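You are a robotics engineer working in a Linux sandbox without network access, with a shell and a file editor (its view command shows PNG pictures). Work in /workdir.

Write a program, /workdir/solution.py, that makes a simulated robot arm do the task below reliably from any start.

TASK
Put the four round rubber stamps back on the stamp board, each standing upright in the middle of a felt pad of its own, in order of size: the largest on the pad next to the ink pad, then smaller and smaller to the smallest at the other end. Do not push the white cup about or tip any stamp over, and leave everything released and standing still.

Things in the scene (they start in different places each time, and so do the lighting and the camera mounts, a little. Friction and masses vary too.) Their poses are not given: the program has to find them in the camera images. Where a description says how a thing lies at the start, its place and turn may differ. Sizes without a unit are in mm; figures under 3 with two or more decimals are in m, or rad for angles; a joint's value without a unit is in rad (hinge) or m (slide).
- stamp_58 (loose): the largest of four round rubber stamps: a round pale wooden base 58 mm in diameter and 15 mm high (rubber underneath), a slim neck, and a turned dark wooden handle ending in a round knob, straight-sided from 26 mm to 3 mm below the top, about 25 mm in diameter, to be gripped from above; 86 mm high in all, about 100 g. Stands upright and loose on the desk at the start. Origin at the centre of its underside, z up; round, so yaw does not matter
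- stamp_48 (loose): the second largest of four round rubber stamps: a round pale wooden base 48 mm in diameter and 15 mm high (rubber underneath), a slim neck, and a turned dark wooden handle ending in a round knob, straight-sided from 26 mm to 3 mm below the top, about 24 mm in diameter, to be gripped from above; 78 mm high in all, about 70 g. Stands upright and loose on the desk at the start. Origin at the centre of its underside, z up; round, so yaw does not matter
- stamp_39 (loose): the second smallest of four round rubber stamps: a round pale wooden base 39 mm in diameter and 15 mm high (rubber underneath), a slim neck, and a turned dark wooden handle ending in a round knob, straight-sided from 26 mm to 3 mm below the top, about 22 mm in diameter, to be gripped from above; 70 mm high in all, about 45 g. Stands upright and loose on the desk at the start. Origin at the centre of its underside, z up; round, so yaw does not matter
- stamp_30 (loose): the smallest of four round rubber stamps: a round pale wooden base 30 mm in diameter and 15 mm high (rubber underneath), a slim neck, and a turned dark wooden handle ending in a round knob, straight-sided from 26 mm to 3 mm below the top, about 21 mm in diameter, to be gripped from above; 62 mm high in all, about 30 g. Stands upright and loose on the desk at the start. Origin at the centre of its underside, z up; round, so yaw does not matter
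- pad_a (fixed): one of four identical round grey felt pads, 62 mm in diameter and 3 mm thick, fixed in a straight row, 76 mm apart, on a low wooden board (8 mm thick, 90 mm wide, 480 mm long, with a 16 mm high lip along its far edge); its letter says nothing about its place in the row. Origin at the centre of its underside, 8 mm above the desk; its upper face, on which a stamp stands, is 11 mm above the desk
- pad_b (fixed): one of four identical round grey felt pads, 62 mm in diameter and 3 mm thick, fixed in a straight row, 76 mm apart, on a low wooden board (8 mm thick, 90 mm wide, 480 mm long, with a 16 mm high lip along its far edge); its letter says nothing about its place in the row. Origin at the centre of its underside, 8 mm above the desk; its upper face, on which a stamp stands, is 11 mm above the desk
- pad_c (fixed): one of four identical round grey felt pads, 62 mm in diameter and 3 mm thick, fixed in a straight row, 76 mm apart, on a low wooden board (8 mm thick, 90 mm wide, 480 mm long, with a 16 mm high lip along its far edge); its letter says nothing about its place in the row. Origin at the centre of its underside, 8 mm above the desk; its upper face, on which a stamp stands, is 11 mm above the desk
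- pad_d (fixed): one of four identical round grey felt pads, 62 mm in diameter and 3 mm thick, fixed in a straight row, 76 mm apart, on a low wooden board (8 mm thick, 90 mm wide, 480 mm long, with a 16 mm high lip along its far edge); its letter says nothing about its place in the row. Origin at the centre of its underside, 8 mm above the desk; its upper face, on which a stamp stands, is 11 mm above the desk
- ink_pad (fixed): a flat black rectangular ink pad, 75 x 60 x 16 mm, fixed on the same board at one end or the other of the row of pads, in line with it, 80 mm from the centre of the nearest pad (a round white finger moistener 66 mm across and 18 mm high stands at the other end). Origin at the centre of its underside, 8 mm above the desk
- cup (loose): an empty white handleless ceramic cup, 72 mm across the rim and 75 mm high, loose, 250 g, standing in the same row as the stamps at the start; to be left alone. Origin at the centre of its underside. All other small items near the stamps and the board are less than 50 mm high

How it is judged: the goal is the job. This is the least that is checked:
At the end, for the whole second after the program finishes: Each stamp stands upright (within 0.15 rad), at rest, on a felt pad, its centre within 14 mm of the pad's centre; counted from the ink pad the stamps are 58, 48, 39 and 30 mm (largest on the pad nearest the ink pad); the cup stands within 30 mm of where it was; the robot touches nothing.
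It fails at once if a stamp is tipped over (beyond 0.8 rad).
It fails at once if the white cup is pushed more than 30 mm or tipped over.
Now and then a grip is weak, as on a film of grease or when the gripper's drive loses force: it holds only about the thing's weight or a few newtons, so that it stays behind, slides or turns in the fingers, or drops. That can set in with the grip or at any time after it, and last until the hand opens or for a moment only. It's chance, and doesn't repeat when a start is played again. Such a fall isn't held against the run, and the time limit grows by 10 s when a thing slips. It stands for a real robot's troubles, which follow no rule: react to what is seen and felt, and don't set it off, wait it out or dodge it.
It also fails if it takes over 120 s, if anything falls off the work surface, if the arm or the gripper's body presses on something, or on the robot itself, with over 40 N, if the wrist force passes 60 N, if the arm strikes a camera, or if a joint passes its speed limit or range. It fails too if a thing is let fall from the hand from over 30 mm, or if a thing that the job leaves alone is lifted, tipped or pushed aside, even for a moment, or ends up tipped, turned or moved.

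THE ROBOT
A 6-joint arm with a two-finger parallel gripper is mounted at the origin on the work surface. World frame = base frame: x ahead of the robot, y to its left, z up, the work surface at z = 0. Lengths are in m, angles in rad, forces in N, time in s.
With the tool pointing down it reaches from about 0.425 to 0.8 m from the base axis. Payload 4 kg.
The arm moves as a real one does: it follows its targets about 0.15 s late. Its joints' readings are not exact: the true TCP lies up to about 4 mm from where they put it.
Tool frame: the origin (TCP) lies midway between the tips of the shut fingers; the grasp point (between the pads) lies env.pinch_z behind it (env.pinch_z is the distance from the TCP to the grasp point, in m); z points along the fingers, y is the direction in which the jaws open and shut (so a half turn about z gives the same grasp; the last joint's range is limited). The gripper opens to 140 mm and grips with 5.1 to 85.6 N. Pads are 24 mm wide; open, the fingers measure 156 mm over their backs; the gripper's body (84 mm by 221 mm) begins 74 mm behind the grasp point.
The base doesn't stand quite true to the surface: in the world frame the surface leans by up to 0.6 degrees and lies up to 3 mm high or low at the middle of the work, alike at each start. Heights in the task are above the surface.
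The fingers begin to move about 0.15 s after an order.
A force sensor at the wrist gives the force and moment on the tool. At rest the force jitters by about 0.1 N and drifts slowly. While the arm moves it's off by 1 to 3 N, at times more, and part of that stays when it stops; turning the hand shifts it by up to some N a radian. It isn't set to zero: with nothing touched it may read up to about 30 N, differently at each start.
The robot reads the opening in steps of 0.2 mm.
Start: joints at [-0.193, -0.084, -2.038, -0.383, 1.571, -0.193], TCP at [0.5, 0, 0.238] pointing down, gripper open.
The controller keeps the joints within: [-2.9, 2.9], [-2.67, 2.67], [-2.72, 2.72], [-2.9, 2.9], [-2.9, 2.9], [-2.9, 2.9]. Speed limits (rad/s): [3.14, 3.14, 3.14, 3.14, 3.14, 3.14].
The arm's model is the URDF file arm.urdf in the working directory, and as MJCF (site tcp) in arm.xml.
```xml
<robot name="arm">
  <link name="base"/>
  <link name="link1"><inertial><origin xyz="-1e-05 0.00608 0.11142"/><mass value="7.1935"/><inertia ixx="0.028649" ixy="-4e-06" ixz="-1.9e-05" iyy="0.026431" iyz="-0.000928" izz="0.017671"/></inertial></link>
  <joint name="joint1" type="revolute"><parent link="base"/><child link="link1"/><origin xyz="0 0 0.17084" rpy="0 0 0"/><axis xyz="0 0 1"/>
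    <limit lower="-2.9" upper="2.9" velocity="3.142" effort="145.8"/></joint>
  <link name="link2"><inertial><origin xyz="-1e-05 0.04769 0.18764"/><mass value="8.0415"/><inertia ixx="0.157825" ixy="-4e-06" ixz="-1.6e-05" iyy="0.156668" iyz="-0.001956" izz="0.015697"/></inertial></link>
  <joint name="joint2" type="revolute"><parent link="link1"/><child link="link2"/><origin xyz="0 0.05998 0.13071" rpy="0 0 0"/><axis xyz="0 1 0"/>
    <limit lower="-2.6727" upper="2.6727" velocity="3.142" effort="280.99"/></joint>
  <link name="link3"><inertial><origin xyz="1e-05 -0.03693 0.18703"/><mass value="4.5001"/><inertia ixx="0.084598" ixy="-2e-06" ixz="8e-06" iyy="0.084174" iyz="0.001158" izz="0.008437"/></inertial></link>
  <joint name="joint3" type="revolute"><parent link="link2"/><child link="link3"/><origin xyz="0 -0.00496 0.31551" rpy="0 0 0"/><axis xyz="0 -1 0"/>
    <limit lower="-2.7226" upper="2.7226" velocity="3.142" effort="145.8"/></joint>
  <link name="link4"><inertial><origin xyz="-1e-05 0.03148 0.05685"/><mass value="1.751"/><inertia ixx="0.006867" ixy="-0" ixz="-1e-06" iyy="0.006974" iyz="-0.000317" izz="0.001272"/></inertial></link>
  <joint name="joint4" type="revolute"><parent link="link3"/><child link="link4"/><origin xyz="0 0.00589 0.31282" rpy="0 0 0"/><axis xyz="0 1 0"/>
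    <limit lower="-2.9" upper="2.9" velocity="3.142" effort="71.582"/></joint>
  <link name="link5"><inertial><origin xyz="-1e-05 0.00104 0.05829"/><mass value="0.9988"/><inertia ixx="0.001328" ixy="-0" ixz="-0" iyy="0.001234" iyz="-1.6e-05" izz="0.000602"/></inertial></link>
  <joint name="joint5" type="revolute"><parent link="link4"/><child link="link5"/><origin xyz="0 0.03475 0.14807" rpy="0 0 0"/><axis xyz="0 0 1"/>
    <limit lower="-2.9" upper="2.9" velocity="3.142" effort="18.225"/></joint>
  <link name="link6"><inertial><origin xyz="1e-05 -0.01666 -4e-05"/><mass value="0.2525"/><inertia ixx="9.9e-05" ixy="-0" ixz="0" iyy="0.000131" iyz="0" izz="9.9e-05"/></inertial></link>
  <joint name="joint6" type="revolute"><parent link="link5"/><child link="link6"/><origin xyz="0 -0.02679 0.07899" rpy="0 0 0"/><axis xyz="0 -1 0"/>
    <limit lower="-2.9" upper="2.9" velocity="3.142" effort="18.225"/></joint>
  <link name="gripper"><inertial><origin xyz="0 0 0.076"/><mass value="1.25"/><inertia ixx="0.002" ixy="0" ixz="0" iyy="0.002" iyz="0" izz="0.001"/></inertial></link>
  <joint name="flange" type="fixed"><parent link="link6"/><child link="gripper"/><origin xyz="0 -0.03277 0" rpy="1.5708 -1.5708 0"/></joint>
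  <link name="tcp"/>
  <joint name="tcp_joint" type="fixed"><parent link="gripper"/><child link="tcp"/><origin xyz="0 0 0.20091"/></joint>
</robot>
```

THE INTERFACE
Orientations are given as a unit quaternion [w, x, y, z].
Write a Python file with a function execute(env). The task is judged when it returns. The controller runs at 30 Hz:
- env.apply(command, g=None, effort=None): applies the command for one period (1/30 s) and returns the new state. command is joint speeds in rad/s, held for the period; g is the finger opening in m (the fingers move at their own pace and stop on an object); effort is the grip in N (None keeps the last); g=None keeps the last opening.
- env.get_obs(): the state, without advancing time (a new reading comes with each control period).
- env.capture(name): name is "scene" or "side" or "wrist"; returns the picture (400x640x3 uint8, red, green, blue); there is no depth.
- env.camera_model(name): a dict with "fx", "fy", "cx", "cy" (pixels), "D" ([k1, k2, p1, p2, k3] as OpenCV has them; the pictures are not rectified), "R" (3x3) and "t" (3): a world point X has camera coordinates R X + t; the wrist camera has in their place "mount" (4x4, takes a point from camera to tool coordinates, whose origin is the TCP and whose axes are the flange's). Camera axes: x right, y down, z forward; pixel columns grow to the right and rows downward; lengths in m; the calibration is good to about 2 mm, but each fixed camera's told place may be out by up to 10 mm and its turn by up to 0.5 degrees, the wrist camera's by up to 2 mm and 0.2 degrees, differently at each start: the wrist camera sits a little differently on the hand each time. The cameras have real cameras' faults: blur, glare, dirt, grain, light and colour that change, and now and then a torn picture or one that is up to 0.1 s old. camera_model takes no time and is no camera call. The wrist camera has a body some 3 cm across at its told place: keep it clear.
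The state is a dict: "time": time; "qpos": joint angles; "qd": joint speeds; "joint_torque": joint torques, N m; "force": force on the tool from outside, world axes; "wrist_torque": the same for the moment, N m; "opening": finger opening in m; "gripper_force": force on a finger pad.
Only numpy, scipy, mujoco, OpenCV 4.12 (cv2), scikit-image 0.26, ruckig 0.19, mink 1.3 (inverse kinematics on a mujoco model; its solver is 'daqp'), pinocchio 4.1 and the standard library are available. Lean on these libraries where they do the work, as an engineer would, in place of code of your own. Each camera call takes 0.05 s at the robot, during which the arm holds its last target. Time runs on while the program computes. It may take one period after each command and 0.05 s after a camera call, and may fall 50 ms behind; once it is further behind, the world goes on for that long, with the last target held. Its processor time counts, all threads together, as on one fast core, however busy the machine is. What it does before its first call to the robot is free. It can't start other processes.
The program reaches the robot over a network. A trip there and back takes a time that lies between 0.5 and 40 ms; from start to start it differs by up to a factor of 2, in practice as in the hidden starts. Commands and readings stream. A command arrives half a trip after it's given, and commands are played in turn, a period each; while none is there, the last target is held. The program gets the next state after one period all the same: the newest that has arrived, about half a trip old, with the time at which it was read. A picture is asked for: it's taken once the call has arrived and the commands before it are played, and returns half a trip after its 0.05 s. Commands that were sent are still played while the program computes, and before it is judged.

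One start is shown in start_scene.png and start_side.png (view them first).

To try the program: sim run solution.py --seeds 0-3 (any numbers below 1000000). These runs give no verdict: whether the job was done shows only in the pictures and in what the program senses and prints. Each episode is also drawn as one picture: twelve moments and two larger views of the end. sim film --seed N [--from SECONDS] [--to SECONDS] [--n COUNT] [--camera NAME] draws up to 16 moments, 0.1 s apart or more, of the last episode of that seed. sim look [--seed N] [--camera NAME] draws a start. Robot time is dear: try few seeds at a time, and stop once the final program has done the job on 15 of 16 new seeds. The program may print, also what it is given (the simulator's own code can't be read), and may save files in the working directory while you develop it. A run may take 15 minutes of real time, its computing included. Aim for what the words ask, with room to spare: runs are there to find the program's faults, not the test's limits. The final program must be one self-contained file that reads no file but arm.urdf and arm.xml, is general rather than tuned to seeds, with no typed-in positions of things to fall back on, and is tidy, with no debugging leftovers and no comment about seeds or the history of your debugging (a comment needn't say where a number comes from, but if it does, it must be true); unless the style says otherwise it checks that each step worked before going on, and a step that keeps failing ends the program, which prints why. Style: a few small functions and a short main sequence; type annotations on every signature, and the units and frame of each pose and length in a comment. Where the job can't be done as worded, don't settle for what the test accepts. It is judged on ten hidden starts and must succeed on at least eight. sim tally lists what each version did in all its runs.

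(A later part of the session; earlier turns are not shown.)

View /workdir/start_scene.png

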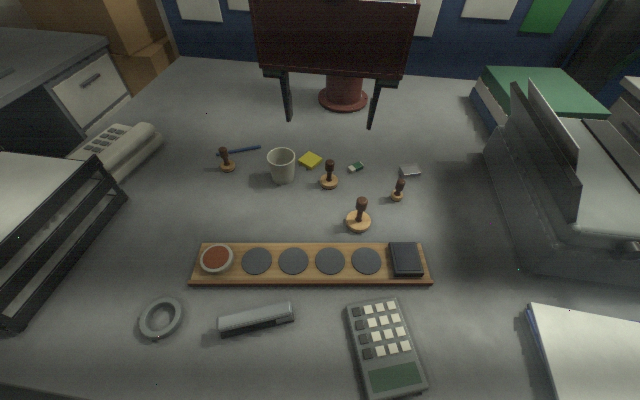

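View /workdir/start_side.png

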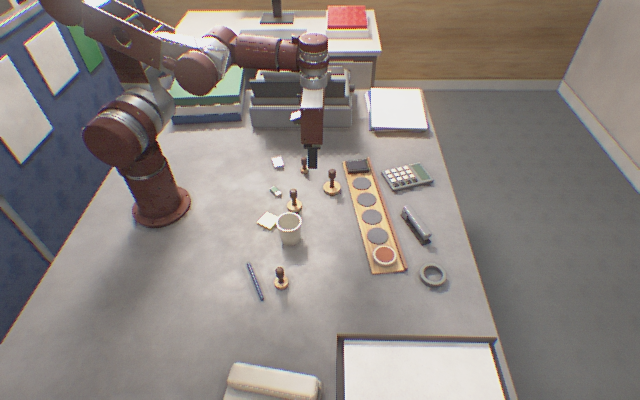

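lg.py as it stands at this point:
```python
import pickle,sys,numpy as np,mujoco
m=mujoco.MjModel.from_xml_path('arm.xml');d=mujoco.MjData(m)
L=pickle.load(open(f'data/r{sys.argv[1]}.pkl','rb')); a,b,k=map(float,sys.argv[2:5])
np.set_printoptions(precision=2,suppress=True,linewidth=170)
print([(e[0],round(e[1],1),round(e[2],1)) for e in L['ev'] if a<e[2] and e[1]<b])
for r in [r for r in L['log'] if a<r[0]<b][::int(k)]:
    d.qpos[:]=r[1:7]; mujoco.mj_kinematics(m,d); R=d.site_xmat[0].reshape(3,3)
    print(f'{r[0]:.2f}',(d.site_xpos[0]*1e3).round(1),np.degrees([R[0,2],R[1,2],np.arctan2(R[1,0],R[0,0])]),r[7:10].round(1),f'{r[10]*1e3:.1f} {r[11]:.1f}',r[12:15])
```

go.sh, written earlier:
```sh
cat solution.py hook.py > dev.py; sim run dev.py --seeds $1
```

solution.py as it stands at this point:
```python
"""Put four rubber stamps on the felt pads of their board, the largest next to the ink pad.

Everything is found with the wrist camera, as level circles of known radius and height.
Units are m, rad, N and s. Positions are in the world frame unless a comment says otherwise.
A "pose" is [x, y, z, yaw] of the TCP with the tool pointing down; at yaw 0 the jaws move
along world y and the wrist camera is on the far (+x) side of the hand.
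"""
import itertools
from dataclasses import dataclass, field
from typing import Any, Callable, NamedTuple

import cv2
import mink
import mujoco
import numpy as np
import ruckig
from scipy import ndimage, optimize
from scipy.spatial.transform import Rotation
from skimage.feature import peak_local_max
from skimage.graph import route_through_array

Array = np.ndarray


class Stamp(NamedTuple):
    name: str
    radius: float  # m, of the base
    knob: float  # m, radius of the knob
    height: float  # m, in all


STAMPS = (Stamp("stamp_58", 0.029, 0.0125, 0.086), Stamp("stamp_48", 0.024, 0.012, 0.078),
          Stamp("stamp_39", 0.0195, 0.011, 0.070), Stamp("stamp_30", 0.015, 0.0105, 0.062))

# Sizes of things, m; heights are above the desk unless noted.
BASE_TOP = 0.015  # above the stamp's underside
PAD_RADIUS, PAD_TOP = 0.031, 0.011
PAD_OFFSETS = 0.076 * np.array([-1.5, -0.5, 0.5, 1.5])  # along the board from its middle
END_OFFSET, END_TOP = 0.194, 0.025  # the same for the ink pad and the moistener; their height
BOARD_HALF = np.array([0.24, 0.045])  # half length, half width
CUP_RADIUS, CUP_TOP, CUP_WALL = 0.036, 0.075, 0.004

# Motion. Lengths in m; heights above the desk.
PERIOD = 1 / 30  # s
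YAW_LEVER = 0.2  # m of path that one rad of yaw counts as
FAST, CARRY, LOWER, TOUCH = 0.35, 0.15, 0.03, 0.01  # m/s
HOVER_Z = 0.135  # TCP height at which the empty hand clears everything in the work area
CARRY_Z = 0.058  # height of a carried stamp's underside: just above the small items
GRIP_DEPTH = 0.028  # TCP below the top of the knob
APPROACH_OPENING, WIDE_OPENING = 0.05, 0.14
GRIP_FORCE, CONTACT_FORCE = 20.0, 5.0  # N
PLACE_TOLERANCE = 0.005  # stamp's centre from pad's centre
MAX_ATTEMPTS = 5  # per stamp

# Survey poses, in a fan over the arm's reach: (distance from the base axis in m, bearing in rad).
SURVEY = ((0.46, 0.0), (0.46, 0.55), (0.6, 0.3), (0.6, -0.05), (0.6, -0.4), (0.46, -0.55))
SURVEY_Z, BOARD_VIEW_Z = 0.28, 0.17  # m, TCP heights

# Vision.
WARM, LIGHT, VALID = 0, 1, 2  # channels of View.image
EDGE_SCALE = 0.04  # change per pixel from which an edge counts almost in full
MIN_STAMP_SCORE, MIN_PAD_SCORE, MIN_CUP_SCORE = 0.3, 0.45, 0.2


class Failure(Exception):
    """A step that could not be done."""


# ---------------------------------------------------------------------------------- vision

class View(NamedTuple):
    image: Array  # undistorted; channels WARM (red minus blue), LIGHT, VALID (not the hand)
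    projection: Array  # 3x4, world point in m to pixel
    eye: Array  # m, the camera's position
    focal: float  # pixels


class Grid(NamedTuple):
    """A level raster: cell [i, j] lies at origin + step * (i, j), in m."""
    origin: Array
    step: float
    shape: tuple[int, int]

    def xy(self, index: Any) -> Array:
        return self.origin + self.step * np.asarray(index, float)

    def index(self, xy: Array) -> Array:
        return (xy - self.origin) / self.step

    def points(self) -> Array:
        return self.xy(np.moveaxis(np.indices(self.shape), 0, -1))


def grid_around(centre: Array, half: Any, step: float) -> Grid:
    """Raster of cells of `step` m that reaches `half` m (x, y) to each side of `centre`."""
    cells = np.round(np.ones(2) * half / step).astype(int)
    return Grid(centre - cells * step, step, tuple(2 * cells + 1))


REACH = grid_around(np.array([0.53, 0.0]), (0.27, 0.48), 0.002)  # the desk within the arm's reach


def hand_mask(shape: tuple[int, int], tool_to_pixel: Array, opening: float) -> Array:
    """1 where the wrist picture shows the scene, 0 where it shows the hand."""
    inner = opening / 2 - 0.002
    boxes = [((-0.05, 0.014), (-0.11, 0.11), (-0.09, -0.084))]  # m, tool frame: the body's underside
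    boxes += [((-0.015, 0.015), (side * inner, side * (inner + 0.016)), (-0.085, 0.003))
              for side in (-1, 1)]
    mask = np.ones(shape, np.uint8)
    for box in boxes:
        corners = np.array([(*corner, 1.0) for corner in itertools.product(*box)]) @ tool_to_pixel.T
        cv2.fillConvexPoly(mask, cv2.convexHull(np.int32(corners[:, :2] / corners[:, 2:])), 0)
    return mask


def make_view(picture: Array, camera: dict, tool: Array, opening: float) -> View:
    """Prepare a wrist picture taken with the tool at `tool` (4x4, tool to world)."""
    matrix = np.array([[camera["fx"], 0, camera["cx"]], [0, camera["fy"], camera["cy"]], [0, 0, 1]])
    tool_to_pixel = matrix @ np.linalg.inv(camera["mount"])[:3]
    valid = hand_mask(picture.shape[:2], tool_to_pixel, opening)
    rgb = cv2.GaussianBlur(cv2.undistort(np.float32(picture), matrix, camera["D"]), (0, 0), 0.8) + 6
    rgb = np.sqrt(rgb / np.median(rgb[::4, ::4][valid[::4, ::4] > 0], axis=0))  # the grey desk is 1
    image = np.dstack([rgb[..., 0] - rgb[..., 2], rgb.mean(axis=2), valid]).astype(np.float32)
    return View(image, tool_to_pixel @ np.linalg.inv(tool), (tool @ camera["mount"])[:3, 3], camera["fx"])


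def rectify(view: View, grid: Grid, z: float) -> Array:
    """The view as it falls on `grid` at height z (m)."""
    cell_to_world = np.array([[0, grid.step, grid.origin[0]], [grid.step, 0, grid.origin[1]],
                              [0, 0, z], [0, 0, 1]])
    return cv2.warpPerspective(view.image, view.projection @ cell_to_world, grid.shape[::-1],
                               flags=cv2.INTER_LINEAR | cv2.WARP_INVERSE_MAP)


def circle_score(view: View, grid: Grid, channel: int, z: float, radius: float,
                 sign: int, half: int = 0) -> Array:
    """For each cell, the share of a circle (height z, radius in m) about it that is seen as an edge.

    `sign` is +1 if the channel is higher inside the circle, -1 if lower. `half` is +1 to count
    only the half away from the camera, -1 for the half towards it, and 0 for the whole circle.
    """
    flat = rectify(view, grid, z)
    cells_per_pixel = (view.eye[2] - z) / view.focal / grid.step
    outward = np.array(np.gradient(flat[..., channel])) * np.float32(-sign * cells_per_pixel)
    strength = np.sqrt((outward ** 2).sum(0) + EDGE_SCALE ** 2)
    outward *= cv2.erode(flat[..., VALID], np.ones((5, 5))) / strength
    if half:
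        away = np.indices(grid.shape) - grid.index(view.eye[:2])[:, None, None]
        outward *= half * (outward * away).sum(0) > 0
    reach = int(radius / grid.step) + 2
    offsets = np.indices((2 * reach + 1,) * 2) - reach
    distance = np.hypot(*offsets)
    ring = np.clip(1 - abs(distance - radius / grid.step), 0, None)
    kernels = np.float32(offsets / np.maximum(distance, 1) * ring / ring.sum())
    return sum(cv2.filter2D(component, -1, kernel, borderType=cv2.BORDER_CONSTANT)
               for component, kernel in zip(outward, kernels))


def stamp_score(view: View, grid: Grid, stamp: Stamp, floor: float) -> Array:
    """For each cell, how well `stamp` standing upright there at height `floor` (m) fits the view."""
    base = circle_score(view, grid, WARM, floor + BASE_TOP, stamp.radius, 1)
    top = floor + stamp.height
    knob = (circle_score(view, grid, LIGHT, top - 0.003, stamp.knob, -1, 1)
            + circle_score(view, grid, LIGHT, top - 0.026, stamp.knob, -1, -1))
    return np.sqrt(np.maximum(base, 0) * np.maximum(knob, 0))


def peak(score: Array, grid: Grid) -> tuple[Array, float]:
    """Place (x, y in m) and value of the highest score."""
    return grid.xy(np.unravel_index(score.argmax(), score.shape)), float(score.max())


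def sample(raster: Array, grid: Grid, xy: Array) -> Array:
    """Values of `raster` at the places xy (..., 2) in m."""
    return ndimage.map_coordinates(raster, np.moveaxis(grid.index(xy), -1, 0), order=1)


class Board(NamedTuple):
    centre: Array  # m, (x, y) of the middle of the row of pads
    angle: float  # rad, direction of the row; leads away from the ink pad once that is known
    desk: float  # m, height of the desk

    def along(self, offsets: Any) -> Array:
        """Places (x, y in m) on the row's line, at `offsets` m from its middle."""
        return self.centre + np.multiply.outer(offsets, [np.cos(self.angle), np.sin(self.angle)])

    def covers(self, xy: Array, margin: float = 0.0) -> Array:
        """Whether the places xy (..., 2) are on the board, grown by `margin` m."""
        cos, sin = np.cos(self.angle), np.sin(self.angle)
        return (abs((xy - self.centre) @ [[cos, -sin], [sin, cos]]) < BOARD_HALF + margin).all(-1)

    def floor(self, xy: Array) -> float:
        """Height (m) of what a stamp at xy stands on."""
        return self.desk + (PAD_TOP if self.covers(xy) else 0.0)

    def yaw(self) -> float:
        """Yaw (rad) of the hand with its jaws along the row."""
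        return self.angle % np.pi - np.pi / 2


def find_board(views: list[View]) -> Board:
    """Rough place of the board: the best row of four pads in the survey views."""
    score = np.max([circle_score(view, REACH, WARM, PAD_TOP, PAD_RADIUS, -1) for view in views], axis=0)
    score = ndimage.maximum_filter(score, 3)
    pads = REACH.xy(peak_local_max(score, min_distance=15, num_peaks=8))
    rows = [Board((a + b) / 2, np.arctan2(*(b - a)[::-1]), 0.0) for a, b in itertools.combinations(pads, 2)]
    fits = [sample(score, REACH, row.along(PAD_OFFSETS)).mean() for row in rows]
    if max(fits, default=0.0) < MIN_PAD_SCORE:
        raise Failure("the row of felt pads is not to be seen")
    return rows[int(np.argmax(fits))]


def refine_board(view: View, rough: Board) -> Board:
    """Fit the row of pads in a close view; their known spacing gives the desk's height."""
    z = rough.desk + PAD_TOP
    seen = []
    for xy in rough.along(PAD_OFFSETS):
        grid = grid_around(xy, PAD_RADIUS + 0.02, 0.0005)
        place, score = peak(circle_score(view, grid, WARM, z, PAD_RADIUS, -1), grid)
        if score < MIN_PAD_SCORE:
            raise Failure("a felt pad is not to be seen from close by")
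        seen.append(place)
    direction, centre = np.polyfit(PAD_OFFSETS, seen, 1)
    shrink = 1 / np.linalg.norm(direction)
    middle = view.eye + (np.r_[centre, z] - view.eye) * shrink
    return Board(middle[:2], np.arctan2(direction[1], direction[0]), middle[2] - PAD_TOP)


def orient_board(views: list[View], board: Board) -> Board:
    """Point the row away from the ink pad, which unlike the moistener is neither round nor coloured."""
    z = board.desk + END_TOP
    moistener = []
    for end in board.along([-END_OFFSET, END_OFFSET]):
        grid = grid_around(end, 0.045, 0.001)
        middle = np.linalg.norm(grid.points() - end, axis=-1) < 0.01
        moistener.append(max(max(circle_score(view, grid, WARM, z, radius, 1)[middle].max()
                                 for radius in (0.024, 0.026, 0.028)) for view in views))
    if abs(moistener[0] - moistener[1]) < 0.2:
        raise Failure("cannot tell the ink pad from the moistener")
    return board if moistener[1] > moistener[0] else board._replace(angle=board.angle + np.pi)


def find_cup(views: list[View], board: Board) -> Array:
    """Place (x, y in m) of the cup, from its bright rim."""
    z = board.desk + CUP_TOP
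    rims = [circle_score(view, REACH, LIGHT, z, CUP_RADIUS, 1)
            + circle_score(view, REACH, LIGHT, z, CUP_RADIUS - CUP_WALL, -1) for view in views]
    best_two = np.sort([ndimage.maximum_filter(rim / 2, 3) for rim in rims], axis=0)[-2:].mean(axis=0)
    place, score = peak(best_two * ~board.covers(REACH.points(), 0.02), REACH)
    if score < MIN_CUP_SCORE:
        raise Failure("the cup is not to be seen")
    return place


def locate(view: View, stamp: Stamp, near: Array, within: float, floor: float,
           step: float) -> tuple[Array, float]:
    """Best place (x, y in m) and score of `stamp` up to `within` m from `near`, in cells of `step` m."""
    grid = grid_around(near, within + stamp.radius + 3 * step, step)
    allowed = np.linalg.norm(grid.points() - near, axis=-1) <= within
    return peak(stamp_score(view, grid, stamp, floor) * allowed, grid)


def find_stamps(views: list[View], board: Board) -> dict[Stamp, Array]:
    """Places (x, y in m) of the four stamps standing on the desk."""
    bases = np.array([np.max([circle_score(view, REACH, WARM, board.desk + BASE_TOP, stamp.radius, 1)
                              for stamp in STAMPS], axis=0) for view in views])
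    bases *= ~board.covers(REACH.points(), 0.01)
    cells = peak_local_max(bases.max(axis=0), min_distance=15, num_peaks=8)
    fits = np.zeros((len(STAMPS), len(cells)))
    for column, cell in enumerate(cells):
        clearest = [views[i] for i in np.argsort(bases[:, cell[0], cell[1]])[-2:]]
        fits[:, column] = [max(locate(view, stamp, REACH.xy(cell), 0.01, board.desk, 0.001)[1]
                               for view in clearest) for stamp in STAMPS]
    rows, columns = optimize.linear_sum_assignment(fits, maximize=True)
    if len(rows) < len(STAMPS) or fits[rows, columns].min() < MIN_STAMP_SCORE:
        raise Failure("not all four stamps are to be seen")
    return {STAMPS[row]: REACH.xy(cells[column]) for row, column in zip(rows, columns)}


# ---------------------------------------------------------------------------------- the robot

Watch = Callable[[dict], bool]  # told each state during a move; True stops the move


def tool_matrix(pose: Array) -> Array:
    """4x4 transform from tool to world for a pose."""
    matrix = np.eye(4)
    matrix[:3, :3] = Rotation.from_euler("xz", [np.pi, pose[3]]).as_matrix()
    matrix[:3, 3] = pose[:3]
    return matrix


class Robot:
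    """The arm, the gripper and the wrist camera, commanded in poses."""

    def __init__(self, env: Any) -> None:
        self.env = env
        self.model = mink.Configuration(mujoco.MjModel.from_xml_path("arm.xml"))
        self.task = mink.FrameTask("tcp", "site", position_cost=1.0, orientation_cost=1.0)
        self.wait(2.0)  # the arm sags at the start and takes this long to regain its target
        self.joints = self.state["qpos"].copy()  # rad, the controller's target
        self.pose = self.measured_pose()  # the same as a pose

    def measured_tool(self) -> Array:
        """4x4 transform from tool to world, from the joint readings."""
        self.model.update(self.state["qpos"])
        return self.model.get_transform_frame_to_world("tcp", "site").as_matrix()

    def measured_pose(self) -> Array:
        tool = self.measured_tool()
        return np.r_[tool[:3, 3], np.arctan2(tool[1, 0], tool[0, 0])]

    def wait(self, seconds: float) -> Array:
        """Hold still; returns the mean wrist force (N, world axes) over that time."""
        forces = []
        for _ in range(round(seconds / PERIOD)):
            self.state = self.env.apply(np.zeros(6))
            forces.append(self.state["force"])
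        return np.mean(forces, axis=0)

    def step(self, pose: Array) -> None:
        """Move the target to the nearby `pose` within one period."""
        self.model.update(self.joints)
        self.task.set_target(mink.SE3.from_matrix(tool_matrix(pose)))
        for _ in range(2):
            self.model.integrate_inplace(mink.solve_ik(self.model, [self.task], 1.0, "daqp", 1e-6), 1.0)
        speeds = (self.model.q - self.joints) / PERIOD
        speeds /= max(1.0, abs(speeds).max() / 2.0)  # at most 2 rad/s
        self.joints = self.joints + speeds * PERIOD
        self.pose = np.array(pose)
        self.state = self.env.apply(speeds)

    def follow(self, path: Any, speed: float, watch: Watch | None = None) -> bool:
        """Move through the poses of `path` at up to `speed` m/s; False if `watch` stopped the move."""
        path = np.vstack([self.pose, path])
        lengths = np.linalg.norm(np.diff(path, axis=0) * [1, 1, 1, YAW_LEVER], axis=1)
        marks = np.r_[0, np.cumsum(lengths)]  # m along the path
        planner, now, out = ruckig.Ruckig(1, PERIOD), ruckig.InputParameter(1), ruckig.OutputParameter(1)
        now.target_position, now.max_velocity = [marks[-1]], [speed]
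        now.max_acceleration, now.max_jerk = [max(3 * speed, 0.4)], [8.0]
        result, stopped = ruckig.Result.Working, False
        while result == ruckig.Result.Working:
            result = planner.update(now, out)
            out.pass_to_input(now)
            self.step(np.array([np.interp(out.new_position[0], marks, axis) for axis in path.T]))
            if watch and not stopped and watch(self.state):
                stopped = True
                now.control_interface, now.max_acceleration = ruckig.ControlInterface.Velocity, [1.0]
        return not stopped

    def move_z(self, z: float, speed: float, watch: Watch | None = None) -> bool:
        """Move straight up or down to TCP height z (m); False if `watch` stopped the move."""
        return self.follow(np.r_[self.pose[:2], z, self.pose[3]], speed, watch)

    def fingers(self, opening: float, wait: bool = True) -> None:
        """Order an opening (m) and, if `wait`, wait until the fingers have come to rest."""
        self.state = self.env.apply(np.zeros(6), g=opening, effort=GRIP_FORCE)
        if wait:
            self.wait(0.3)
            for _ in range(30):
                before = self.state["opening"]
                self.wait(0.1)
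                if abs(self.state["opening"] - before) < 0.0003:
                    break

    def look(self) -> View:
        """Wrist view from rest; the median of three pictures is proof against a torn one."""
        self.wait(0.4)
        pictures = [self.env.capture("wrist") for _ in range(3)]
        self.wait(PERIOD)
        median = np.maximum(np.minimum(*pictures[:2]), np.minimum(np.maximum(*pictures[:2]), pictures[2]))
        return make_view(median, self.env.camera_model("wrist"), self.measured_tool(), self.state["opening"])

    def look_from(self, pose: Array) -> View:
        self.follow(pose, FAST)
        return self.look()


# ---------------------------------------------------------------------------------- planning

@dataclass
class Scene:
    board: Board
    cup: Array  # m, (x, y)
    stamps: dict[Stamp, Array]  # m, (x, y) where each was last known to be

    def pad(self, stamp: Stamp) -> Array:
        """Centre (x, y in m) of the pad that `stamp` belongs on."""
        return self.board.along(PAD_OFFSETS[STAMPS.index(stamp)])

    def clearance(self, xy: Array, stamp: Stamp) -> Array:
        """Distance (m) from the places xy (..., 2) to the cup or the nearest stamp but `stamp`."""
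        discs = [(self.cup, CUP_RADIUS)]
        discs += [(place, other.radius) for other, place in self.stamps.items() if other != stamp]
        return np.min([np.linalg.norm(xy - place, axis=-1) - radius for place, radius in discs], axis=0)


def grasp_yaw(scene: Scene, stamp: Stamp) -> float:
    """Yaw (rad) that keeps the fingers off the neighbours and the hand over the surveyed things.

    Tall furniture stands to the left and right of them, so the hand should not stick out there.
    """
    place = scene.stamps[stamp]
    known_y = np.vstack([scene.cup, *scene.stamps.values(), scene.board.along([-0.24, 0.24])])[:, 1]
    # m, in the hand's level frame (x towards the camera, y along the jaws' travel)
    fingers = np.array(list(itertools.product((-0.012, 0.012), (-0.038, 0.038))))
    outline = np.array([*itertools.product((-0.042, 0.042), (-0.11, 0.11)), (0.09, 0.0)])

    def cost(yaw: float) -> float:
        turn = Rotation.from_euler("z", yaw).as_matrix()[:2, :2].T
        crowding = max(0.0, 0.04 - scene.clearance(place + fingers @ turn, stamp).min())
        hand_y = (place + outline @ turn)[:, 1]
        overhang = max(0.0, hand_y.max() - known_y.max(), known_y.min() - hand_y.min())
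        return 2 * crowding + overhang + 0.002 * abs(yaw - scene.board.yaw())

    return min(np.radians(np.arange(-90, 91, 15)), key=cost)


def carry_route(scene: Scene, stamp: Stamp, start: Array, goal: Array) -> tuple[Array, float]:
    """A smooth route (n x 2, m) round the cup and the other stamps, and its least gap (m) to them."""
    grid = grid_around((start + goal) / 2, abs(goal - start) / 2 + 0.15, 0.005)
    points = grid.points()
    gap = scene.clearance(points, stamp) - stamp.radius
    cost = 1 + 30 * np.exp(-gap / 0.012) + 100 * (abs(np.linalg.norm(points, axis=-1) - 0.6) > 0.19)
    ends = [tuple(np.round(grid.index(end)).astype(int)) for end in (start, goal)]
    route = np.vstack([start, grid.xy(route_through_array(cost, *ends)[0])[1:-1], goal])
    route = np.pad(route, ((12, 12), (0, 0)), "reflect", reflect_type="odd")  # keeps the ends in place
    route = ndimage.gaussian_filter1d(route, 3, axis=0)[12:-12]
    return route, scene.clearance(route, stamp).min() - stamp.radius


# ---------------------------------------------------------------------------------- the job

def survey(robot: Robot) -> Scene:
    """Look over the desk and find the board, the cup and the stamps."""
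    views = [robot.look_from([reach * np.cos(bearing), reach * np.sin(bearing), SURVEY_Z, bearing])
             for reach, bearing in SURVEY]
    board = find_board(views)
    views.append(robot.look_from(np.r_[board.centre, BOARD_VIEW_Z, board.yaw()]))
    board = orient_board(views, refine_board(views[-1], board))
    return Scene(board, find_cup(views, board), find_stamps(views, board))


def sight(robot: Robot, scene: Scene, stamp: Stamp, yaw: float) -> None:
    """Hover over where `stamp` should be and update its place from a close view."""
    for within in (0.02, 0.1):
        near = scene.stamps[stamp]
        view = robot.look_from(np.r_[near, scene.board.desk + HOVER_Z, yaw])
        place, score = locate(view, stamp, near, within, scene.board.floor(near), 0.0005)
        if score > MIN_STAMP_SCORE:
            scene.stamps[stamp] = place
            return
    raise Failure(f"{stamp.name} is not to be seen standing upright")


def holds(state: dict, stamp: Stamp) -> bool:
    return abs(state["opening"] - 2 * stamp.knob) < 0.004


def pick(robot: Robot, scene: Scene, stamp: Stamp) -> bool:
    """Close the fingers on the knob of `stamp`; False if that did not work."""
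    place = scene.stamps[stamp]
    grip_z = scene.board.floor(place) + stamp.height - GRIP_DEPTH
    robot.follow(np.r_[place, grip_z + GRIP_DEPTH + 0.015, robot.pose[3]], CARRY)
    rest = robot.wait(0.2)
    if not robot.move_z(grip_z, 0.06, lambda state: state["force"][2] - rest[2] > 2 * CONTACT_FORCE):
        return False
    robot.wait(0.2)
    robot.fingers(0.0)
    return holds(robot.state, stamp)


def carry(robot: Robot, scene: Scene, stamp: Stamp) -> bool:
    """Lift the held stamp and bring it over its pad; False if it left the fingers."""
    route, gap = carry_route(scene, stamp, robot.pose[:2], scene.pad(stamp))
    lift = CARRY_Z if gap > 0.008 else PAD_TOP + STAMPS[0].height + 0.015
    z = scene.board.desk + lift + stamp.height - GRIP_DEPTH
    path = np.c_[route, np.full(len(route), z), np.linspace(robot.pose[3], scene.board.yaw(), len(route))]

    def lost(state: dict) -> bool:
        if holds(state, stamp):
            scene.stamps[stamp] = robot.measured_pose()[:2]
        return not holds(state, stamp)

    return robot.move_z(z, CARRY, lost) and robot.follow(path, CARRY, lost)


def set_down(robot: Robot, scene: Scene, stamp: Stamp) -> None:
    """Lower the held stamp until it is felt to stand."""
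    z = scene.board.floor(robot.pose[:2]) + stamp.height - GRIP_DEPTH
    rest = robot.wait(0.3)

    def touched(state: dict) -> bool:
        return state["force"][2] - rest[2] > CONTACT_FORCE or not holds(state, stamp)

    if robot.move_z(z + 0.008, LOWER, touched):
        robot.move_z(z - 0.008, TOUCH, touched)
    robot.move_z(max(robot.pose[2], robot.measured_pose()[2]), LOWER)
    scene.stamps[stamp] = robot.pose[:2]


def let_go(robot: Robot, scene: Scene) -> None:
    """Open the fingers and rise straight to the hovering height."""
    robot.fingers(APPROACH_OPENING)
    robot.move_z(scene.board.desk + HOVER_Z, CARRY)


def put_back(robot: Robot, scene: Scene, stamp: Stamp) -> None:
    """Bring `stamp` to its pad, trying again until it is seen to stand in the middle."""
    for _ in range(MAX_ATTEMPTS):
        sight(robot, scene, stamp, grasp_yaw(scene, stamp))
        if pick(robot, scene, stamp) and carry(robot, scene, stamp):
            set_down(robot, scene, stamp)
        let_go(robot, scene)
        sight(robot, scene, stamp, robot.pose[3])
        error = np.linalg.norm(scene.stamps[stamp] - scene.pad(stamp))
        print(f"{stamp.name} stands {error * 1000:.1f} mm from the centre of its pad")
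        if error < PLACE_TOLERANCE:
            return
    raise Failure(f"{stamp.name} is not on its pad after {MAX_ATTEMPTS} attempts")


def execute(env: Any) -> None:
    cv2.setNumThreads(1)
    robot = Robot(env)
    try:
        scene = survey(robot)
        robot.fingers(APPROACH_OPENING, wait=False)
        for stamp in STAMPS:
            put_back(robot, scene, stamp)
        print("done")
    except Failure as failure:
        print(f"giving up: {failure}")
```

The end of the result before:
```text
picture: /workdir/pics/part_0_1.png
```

```bash
cd /workdir; python lg.py 55597388 0 8 5
```

```text
[('survey', 2.0, 14.7)]
0.03 [495.1   1.  230.5] [-1.03  0.2   0.  ] [ 1.4 -7.7 -3.6] 140.4 0.0 [-0.03  0.04 -0.11]
0.19 [495.    1.  230.5] [-1.04  0.2   0.  ] [ 1.1 -7.6 -3.5] 140.4 0.0 [-0.04  0.06 -0.1 ]
0.36 [495.    1.  230.4] [-1.04  0.2   0.  ] [ 1.4 -7.4 -3.4] 140.4 0.0 [-0.03  0.05 -0.11]
0.53 [495.    1.  230.4] [-1.04  0.2   0.  ] [ 1.3 -7.3 -3.5] 140.4 0.0 [-0.03  0.07 -0.11]
0.69 [495.    1.  230.4] [-1.05  0.2   0.  ] [ 1.1 -7.4 -3.5] 140.4 0.0 [-0.03  0.05 -0.1 ]
0.86 [495.    1.  230.4] [-1.05  0.2   0.  ] [ 0.9 -7.4 -3.6] 140.4 0.0 [-0.03  0.06 -0.11]
1.02 [495.    1.  230.4] [-1.05  0.21 -0.  ] [ 0.8 -7.3 -3.7] 140.4 0.0 [-0.03  0.04 -0.1 ]
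1.19 [495.    1.  230.4] [-1.05  0.2   0.  ] [ 0.9 -7.4 -3.7] 140.4 0.0 [-0.03  0.04 -0.11]
1.36 [495.    1.  230.4] [-1.05  0.21  0.  ] [ 1.  -7.4 -3.7] 140.4 0.0 [-0.04  0.05 -0.12]
1.52 [495.    1.  230.4] [-1.05  0.21  0.  ] [ 1.2 -7.4 -3.5] 140.4 0.0 [-0.04  0.05 -0.11]
1.69 [495.    1.  230.4] [-1.05  0.21  0.  ] [ 1.  -7.4 -3.6] 140.4 0.0 [-0.02  0.06 -0.12]
1.86 [495.    1.  230.4] [-1.05  0.2   0.  ] [ 1.1 -7.4 -3.5] 140.4 0.0 [-0.03  0.04 -0.12]
2.02 [495.    1.  230.4] [-1.05  0.2   0.  ] [ 1.  -7.5 -3.5] 140.4 0.0 [-0.04  0.05 -0.11]
2.19 [496.1   0.9 233.4] [-0.    0.01  0.01] [ 1.8 -6.3 -4.4] 140.4 0.0 [ 0.03  0.06 -0.11]
2.36 [489.6   0.3 246.8] [ 0.57 -0.11  0.01] [ 1.7 -7.4 -3.7] 140.4 0.0 [-0.03  0.06 -0.11]
2.52 [474.6  -0.1 270.8] [ 0.87 -0.18  0.03] [ 0.5 -6.6 -2.2] 140.4 0.0 [-0.03  0.14 -0.11]
2.69 [465.7  -0.4 285.6] [ 1.11 -0.23  0.03] [ 0.7 -7.5 -2.6] 140.4 0.0 [-0.    0.16 -0.12]
2.86 [463.7  -0.7 286.5] [ 0.89 -0.19  0.  ] [ 1.  -7.2 -4.3] 140.4 0.0 [-0.01  0.1  -0.11]
3.02 [464.   -0.8 287.2] [ 0.95 -0.2  -0.  ] [ 1.3 -7.7 -3.5] 140.4 0.0 [-0.01  0.09 -0.12]
3.57 [464.2  -0.9 288.2] [ 1.05 -0.22  0.  ] [ 1.  -7.3 -4. ] 140.4 0.0 [-0.02  0.1  -0.11]
3.73 [463.1   3.9 288.9] [ 1.13 -0.25  0.66] [ 1.8 -8.4 -3.8] 140.4 0.0 [-0.12  0.07 -0.12]
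3.90 [455.8  30.2 288.4] [ 1.08 -0.18  4.04] [ 0.3 -8.5 -4.4] 140.4 0.0 [-0.11  0.09 -0.12]
4.07 [443.5  76.1 288.9] [ 1.16 -0.05  9.97] [ 1.7 -6.4 -3.2] 140.4 0.0 [-0.04  0.1  -0.11]
4.23 [429.3 127.5 289. ] [ 1.18  0.09 16.69] [ 2.2 -8.1 -4.3] 140.4 0.0 [-0.03  0.08 -0.11]
4.40 [413.9 178.7 288.5] [ 1.06  0.22 23.37] [ 0.8 -6.3 -1.8] 140.4 0.0 [-0.    0.12 -0.14]
4.57 [401.9 219.9 288.4] [ 1.01  0.33 28.74] [ 1.9 -6.2 -3.2] 140.4 0.0 [ 0.08  0.13 -0.11]
4.73 [396.4 238.5 288.2] [ 0.98  0.36 31.14] [ 1.3 -6.4 -3.2] 140.4 0.0 [ 0.04  0.13 -0.11]
4.90 [396.2 241.1 288.2] [ 1.    0.36 31.45] [ 1.2 -7.3 -3.2] 140.4 0.0 [-0.04  0.09 -0.13]
5.07 [396.4 241.4 288.2] [ 1.01  0.36 31.46] [ 1.4 -7.7 -3.4] 140.4 0.0 [-0.06  0.1  -0.14]
5.51 [396.3 241.8 288.2] [ 1.01  0.36 31.51] [ 1.4 -7.4 -3.4] 140.4 0.0 [-0.05  0.11 -0.13]
5.67 [399.3 241.4 288.5] [ 1.04  0.38 31.32] [ 0.3 -6.6 -3.7] 140.4 0.0 [-0.01  0.21 -0.12]
5.84 [421.2 233.9 288.8] [ 1.06  0.35 29.59] [ 0.3 -6.9 -3.5] 140.4 0.0 [-0.01  0.23 -0.13]
6.01 [465.2 218.6 288.7] [ 1.01  0.26 26.12] [ 0.4 -7.1 -2.9] 140.4 0.0 [-0.02  0.15 -0.12]
6.17 [516.9 200.  287.8] [ 0.93  0.18 22.01] [ 1.3 -7.5 -3.4] 140.4 0.0 [-0.05  0.05 -0.12]
6.34 [557.9 184.7 286.6] [ 0.89  0.12 18.75] [ 1.4 -7.7 -4.6] 140.4 0.0 [-0.09 -0.01 -0.13]
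6.51 [574.9 178.2 285.9] [ 0.83  0.1  17.38] [ 2.5 -8.2 -4. ] 140.4 0.0 [-0.09  0.01 -0.13]
6.67 [577.3 178.3 288.4] [ 1.05  0.14 17.26] [ 1.2 -7.5 -3.3] 140.4 0.0 [-0.02  0.11 -0.13]
6.84 [577.2 178.3 288.4] [ 1.03  0.14 17.24] [ 0.9 -7.2 -3.8] 140.4 0.0 [-0.03  0.11 -0.12]
7.22 [577.5 177.9 288.7] [ 1.05  0.14 17.19] [ 1.3 -6.8 -3.5] 140.4 0.0 [-0.01  0.11 -0.13]
7.38 [578.4 172.5 289.2] [ 1.09  0.16 16.66] [ 0.4 -6.3 -3.2] 140.4 0.0 [ 0.09  0.13 -0.12]
7.55 [581.7 144.7 288.8] [ 1.02  0.1  13.95] [ 0.3 -7.2 -3.6] 140.4 0.0 [ 0.08  0.13 -0.11]
7.72 [588.2  95.6 289.1] [ 1.06 -0.    9.24] [ 1.5 -7.3 -2.8] 140.4 0.0 [-0.01  0.1  -0.12]
7.88 [594.7  41.  289.2] [ 1.07 -0.11  3.99] [ 1.2 -7.  -4.3] 140.4 0.0 [-0.04  0.12 -0.12]
```

```bash
cd /workdir; python - <<'E'
s=open('solution.py').read()
i=s.index("def circle_score"); j=s.index("def peak(")
s=s[:i]+'''def slopes(view: View, grid: Grid, z: float) -> Array:
    """Change per pixel of [WARM, LIGHT] along x and along y, as complex numbers on `grid` at height z."""
    flat = rectify(view, grid, z)
    scale = cv2.erode(flat[..., VALID], np.ones((5, 5))) * np.float32((view.eye[2] - z) / view.focal / grid.step)
    along_x, along_y = np.gradient(np.moveaxis(flat[..., :VALID], -1, 0), axis=(1, 2))
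    return (along_x + 1j * along_y) * scale


def ring_mean(field: Array, radius: float, order: int) -> Array:
    """Mean over a ring (radius in cells) of the part of `field` that turns `order` times with it."""
    reach = int(radius) + 2
    x, y = np.indices((2 * reach + 1,) * 2) - reach
    ring = np.clip(1 - abs(np.hypot(x, y) - radius), 0, None)
    kernel = np.exp(1j * order * np.arctan2(y, x)) * ring / ring.sum()
    return sum(cv2.filter2D(np.float32(part(field)), -1, np.float32(part(kernel)), borderType=cv2.BORDER_CONSTANT)
               for part in (np.real, np.imag))


def circle_score(view: View, grid: Grid, channel: int, z: float, radius: float,
                 sign: int, half: int = 0) -> Array:
    """For each cell, the share of a circle (height z, radius in m) about it that is seen as an edge.

    `sign` is +1 if the channel is higher inside the circle, -1 if lower. `half` is +1 to count
    only the half away from the camera, -1 for the half towards it, and 0 for the whole circle.
    """
    outward = -sign * slopes(view, grid, z)[channel]
    outward /= np.hypot(abs(outward), EDGE_SCALE)
    if half:
        away = (grid.points() - view.eye[:2]) @ [1, 1j]
        outward *= half * (outward * away.conj()).real > 0
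    return ring_mean(outward, radius / grid.step, 1)


def outline_score(view: View, grid: Grid, z: float, radius: float) -> Array:
    """As circle_score, for an edge in either channel and of either sign."""
    warm, light = slopes(view, grid, z)
    warm *= 2
    edges = (warm ** 2 + light ** 2) / (abs(warm) ** 2 + abs(light) ** 2 + EDGE_SCALE ** 2)
    return ring_mean(edges, radius / grid.step, 2)


def stamp_score(view: View, grid: Grid, stamp: Stamp, floor: float) -> Array:
    """For each cell, how well `stamp` standing upright there at height `floor` (m) fits the view."""
    top = floor + stamp.height
    base = outline_score(view, grid, floor + BASE_TOP, stamp.radius)
    knob = (circle_score(view, grid, LIGHT, top - 0.003, stamp.knob, -1, 1)
            + circle_score(view, grid, LIGHT, top - 0.026, stamp.knob, -1, -1))
    return np.sqrt(np.maximum(base, 0) * np.maximum(knob, 0))


'''+s[j:]
i=s.index("def locate("); j=s.index("# ---------------------------------------------------------------------------------- the robot")
s=s[:i]+'''def locate(views: list[View], stamp: Stamp, near: Array, within: float, floor: float,
           step: float) -> tuple[Array, float]:
    """Best place (x, y in m) and score of `stamp` up to `within` m from `near`, in cells of `step` m."""
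    grid = grid_around(near, within + stamp.radius + 3 * step, step)
    allowed = np.linalg.norm(grid.points() - near, axis=-1) <= within
    return peak(best_two([stamp_score(view, grid, stamp, floor) for view in views]) * allowed, grid)


def find_stamps(views: list[View], board: Board) -> dict[Stamp, Array]:
    """Places (x, y in m) of the four stamps on the desk: the wood-coloured spots that fit them best."""
    flats = np.array([rectify(view, REACH, board.desk + BASE_TOP) for view in views])
    seen = flats[..., VALID]
    warm = (flats[..., WARM] * seen).sum(axis=0) / np.maximum(seen.sum(axis=0), 1)
    warm *= ~board.covers(REACH.points(), 0.012)
    spots = ndimage.gaussian_filter(warm, 0.012 / REACH.step) - ndimage.gaussian_filter(warm, 0.03 / REACH.step)
    fits = []
    for near in REACH.xy(peak_local_max(spots, min_distance=15, num_peaks=8)):
        showing = [view for view, mask in zip(views, seen) if sample(mask, REACH, near[None])[0] > 0.5]
        showing = sorted(showing or views, key=lambda view: np.linalg.norm(view.eye[:2] - near))[:3]
        fits.append([locate(showing, stamp, near, 0.025, board.desk, 0.0012) for stamp in STAMPS])
    scores = np.array([[score for _, score in row] for row in fits]).reshape(-1, len(STAMPS))
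    rows, columns = optimize.linear_sum_assignment(scores, maximize=True)
    if len(rows) < len(STAMPS) or scores[rows, columns].min() < MIN_STAMP_SCORE:
        raise Failure("not all four stamps are to be seen")
    return {STAMPS[column]: fits[row][column][0] for column, row in sorted(zip(columns, rows))}


'''+s[j:]
s=s.replace('''def sample(''','''def best_two(scores: list[Array]) -> Array:
    """Cell by cell, the mean of the two highest scores of several views."""
    return np.sort(scores, axis=0)[-2:].mean(axis=0)


def sample(''')
s=s.replace('''    best_two = np.sort([ndimage.maximum_filter(rim / 2, 3) for rim in rims], axis=0)[-2:].mean(axis=0)
    place, score = peak(best_two * ~board''','''    rim = best_two([ndimage.maximum_filter(rim / 2, 3) for rim in rims])
    place, score = peak(rim * ~board''')
s=s.replace("locate(view, stamp, near, within","locate([view], stamp, near, within")
i=s.index("        self.wait(2.0)"); j=s.index("    def measured_tool")
s=s[:i]+'''        self.state = env.get_obs()
        self.pose = np.r_[self.measured_pose()[:2], SURVEY_Z, 0.0]  # the controller's target
        # Until it first moves the arm hangs below its target, so read the joints again afterwards.
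        for periods, settle in ((15, 0.8), (6, 0.1)):
            self.joints = self.state["qpos"].copy()  # rad, the controller's target
            for joints in np.linspace(self.joints, self.solve(self.pose, 5), periods + 1)[1:]:
                self.command(joints)
            self.wait(settle)

'''+s[j:]
i=s.index("    def step("); j=s.index("    def follow")
s=s[:i]+'''    def solve(self, pose: Array, iterations: int = 2) -> Array:
        """Joint angles (rad) for a `pose` near the present target."""
        self.model.update(self.joints)
        self.task.set_target(mink.SE3.from_matrix(tool_matrix(pose)))
        for _ in range(iterations):
            self.model.integrate_inplace(mink.solve_ik(self.model, [self.task], 1.0, "daqp", 1e-6), 1.0)
        return self.model.q.copy()

    def command(self, joints: Array) -> None:
        """Move the target to `joints` (rad) in one period, at no more than MAX_JOINT_SPEED."""
        speeds = (joints - self.joints) / PERIOD
        speeds /= max(1.0, abs(speeds).max() / MAX_JOINT_SPEED)
        self.joints = self.joints + speeds * PERIOD
        self.state = self.env.apply(speeds)

'''+s[j:]
s=s.replace('''            self.step(np.array([np.interp(out.new_position[0], marks, axis) for axis in path.T]))
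''','''            self.pose = np.array([np.interp(out.new_position[0], marks, axis) for axis in path.T])
            self.command(self.solve(self.pose))
''')
s=s.replace("YAW_LEVER = 0.2 ","MAX_JOINT_SPEED = 2.2  # rad/s\nYAW_LEVER = 0.2 ")
s=s.replace("20.0, 5.0  # N","20.0, 3.0  # N")
open('solution.py','w').write(s)
E
cat > off.py <<'E'
import pickle,glob,time,sys
import solution as S
from solution import *
cv2.setNumThreads(1); np.set_printoptions(precision=3,suppress=True,linewidth=170)
lsa=optimize.linear_sum_assignment
def l2(sc,**k):
    r,c=lsa(sc,**k); o=sc.copy(); 
    rest=np.delete(sc,r,0).max(); m=[sc[a,b]-np.delete(sc[a],b).max() for a,b in zip(r,c)]
    print('  stamps',sc[r,c][np.argsort(c)],'size margin',np.array(m)[np.argsort(c)],'false %.2f'%rest); return r,c
optimize.linear_sum_assignment=l2
pk=S.peak
def p2(sc,g):
    if g is REACH:
        c=peak_local_max(sc,min_distance=15,num_peaks=2); print('  cup',sc[c[:,0],c[:,1]],REACH.xy(c[0]))
    return pk(sc,g)
S.peak=p2
for f in sys.argv[1:] or sorted(glob.glob('data/r*.pkl')):
    L=pickle.load(open(f,'rb')); t0=time.process_time(); print(f)
    V=[make_view(*x[:4]) for x in L['views'][:7]]
    try:
        b=find_board(V[:6]); b=refine_board(V[6],b); b=orient_board(V,b); find_cup(V,b); st=find_stamps(V,b)
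        print('  ',np.array(list(st.values())).round(3).tolist(),'%.1fs'%(time.process_time()-t0))
    except Failure as e: print('FAIL',e)
E
python off.py
python - <<'E'
import pickle
from solution import *
np.set_printoptions(precision=4,suppress=True)
for f,items in (('55597394',[(7,0,0),(8,0,.011)]),('55597388',[(7,0,0),(8,0,.011),(9,1,0),(10,1,.011),(11,1,.011)])):
    L=pickle.load(open(f'data/r{f}.pkl','rb'))
    for i,k,fl in items:
        x=L['views'][i]; v=make_view(*x[:4]); n=x[2][:2,3]
        print(i,[(np.round((p-n)*1e3,1),round(s,2)) for p,s in [locate([v],st,n,.025,fl-.003,.0005) for st in STAMPS]])
E
```

```text
data/r55597388.pkl
  cup [0.772 0.1  ] [0.468 0.27 ]
  stamps [0.768 0.818 0.746 0.697] size margin [0.412 0.299 0.257 0.19 ] false 0.29
   [[0.407, 0.114], [0.493, -0.268], [0.502, 0.175], [0.543, -0.106]] 5.1s
data/r55597394.pkl
  cup [0.249 0.085] [ 0.484 -0.086]
  stamps [0.629 0.497 0.475 0.547] size margin [0.337 0.171 0.118 0.109] false 0.28
   [[0.472, -0.183], [0.458, 0.196], [0.424, 0.027], [0.565, 0.091]] 4.9s
7 [(array([ -4., -13.]), 0.58), (array([-1. , -7.5]), 0.22), (array([ -2. , -24.5]), 0.21), (array([ -3. , -23.5]), 0.23)]
8 [(array([5., 8.]), 0.67), (array([8.5, 4. ]), 0.28), (array([-6.5,  6. ]), 0.21), (array([-4. ,  7.5]), 0.28)]
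7 [(array([-10. ,   1.5]), 0.75), (array([-3.5, -0.5]), 0.32), (array([5. , 6.5]), 0.29), (array([6., 2.]), 0.3)]
8 [(array([-7. , -1.5]), 0.63), (array([ 3. , -3.5]), 0.3), (array([7. , 4.5]), 0.3), (array([ 8.5, -0.5]), 0.28)]
9 [(array([-5.5, -2.5]), 0.46), (array([-6. ,  3.5]), 0.69), (array([-3.5,  5.5]), 0.29), (array([-5. , -5.5]), 0.38)]
10 [(array([3.5, 5. ]), 0.41), (array([4.5, 6. ]), 0.66), (array([-7. ,  0.5]), 0.3), (array([-11. ,   3.5]), 0.31)]
11 [(array([-9., -5.]), 0.4), (array([-7.5,  0. ]), 0.64), (array([-5.5,  3.5]), 0.29), (array([-8.5, -8. ]), 0.38)]
```

```bash
cd /workdir; sed -i 's/= 0.3, 0.45, 0.2$/= 0.38, 0.45, 0.15/' solution.py; sh go.sh 0-3
```

```text
seed 0: ran (72.76 s, 2.33 s of it while the program computed)
  peaks (forces smoothed over 0.04 s; joint_speed as a share of its limit): {'wrist_N': 10.63, 'joint_speed': 0.52}
  printed:
      13.8 survey [ 0.684  -0.1146] 1.34 desk -0.0021 cup [ 0.484 -0.086] [[0.472, -0.184], [0.457, 0.198], [0.424, 0.026], [0.564, 0.091]]
      17.8 locate stamp_58 d=[0.  1.5] score 0.60
      20.2 pick True yaw -1.31 open 0.0241 F 20.0
      26.6 set_down dz -0.0 open 0.0241
      28.6 locate stamp_58 d=[ 0.  -0.5] score 0.62
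    stamp_58 stands 0.5 mm from the centre of its pad
      31.3 locate stamp_48 d=[0. 2.] score 0.53
      33.8 pick True yaw -1.57 open 0.0230 F 20.0
      42.0 set_down dz 0.2 open 0.0230
      44.1 locate stamp_48 d=[ 0.5 -0.5] score 0.58
    stamp_48 stands 0.7 mm from the centre of its pad
      46.2 locate stamp_39 d=[-2.  2.] score 0.66
      48.8 pick True yaw -1.05 open 0.0213 F 20.0
      55.5 set_down dz -0.3 open 0.0213
      57.7 locate stamp_39 d=[ 1.  -0.5] score 0.63
    stamp_39 stands 1.1 mm from the centre of its pad
      59.8 locate stamp_30 d=[-0.5  2.5] score 0.60
      62.5 pick True yaw -1.57 open 0.0204 F 19.9
      69.0 set_down dz -0.2 open 0.0204
      71.3 locate stamp_30 d=[ 0.5 -0.5] score 0.64
    stamp_30 stands 0.7 mm from the centre of its pad
    done
    log 59071807
seed 1: ran (78.73 s, 2.49 s of it while the program computed)
  peaks (forces smoothed over 0.04 s; joint_speed as a share of its limit): {'wrist_N': 11.4, 'joint_speed': 0.55}
  printed:
      14.0 survey [0.6623 0.0088] 1.62 desk -0.0035 cup [0.468 0.27 ] [[0.407, 0.113], [0.493, -0.268], [0.502, 0.175], [0.544, -0.104]]
      18.1 locate stamp_58 d=[0. 1.] score 0.76
      20.5 pick True yaw 0.00 open 0.0241 F 20.0
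      27.3 set_down dz -0.0 open 0.0241
      29.3 locate stamp_58 d=[ 0.5 -0.5] score 0.59
    stamp_58 stands 0.7 mm from the centre of its pad
      31.6 locate stamp_48 d=[-1.5 -0.5] score 0.67
      34.1 pick True yaw 1.57 open 0.0230 F 20.0
      42.3 set_down dz -0.4 open 0.0230
      44.5 locate stamp_48 d=[0. 0.] score 0.69
    stamp_48 stands 0.0 mm from the centre of its pad
      46.6 locate stamp_39 d=[1. 2.] score 0.72
      49.2 pick True yaw -1.05 open 0.0215 F 11.2
      49.9 carry LOST at [ 0.5034  0.1772  0.0929 -1.0472]
      52.1 locate stamp_39 d=[1.5 0. ] score 0.74
    stamp_39 stands 203.5 mm from the centre of its pad
      53.0 locate stamp_39 d=[0. 0.] score 0.74
      55.5 pick True yaw -1.05 open 0.0213 F 19.9
      62.0 set_down dz -0.2 open 0.0213
      64.2 locate stamp_39 d=[ 0.5 -0.5] score 0.75
    stamp_39 stands 0.7 mm from the centre of its pad
      65.9 locate stamp_30 d=[-0.5 -1. ] score 0.73
      68.6 pick True yaw 0.00 open 0.0204 F 20.0
      75.0 set_down dz -0.3 open 0.0204
      77.3 locate stamp_30 d=[0.5 0. ] score 0.74
    stamp_30 stands 0.5 mm from the centre of its pad
    done
    log 59069517
seed 2: ran (17.12 s, 2.22 s of it while the program computed)
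  peaks (forces smoothed over 0.04 s; joint_speed as a share of its limit): {'wrist_N': 2.16, 'joint_speed': 0.3}
  printed:
    giving up: not all four stamps are to be seen
    log 59068934
seed 3: ran (76.75 s, 2.3 s of it while the program computed)
  peaks (forces smoothed over 0.04 s; joint_speed as a share of its limit): {'wrist_N': 12.84, 'joint_speed': 0.54}
  printed:
      13.6 survey [ 0.6225 -0.1175] -1.45 desk -0.0024 cup [0.456 0.002] [[0.485, -0.099], [0.439, 0.12], [0.362, -0.304], [0.487, 0.191]]
      17.5 locate stamp_58 d=[-1.   0.5] score 0.71
      19.9 pick True yaw -0.79 open 0.0241 F 20.0
      25.9 set_down dz -0.1 open 0.0241
      28.0 locate stamp_58 d=[0.5 0. ] score 0.66
    stamp_58 stands 0.5 mm from the centre of its pad
      30.3 locate stamp_48 d=[-2.   0.5] score 0.63
      32.7 pick True yaw -1.57 open 0.0232 F 20.0
      41.8 set_down dz -6.9 open 0.0228
      44.0 locate stamp_48 d=[ 2.  -0.5] score 0.68
    stamp_48 stands 2.1 mm from the centre of its pad
      46.5 locate stamp_39 d=[-1.5  3. ] score 0.73
      49.0 pick True yaw 1.57 open 0.0213 F 20.0
      56.4 set_down dz -0.6 open 0.0213
      58.7 locate stamp_39 d=[1. 0.] score 0.69
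    stamp_39 stands 1.0 mm from the centre of its pad
      61.2 locate stamp_30 d=[-2. -1.] score 0.73
      63.9 pick True yaw -1.57 open 0.0204 F 20.0
      73.0 set_down dz 0.3 open 0.0204
      75.3 locate stamp_30 d=[ 0.5 -0.5] score 0.71
    stamp_30 stands 0.7 mm from the centre of its pad
    done
    log 59069469
seed 0 drawn, picture: /workdir/pics/film_12_0.png
seed 1 drawn, picture: /workdir/pics/film_12_1.png
seed 2 drawn, picture: /workdir/pics/film_12_2.png
seed 3 drawn, picture: /workdir/pics/film_12_3.png
4 run
```

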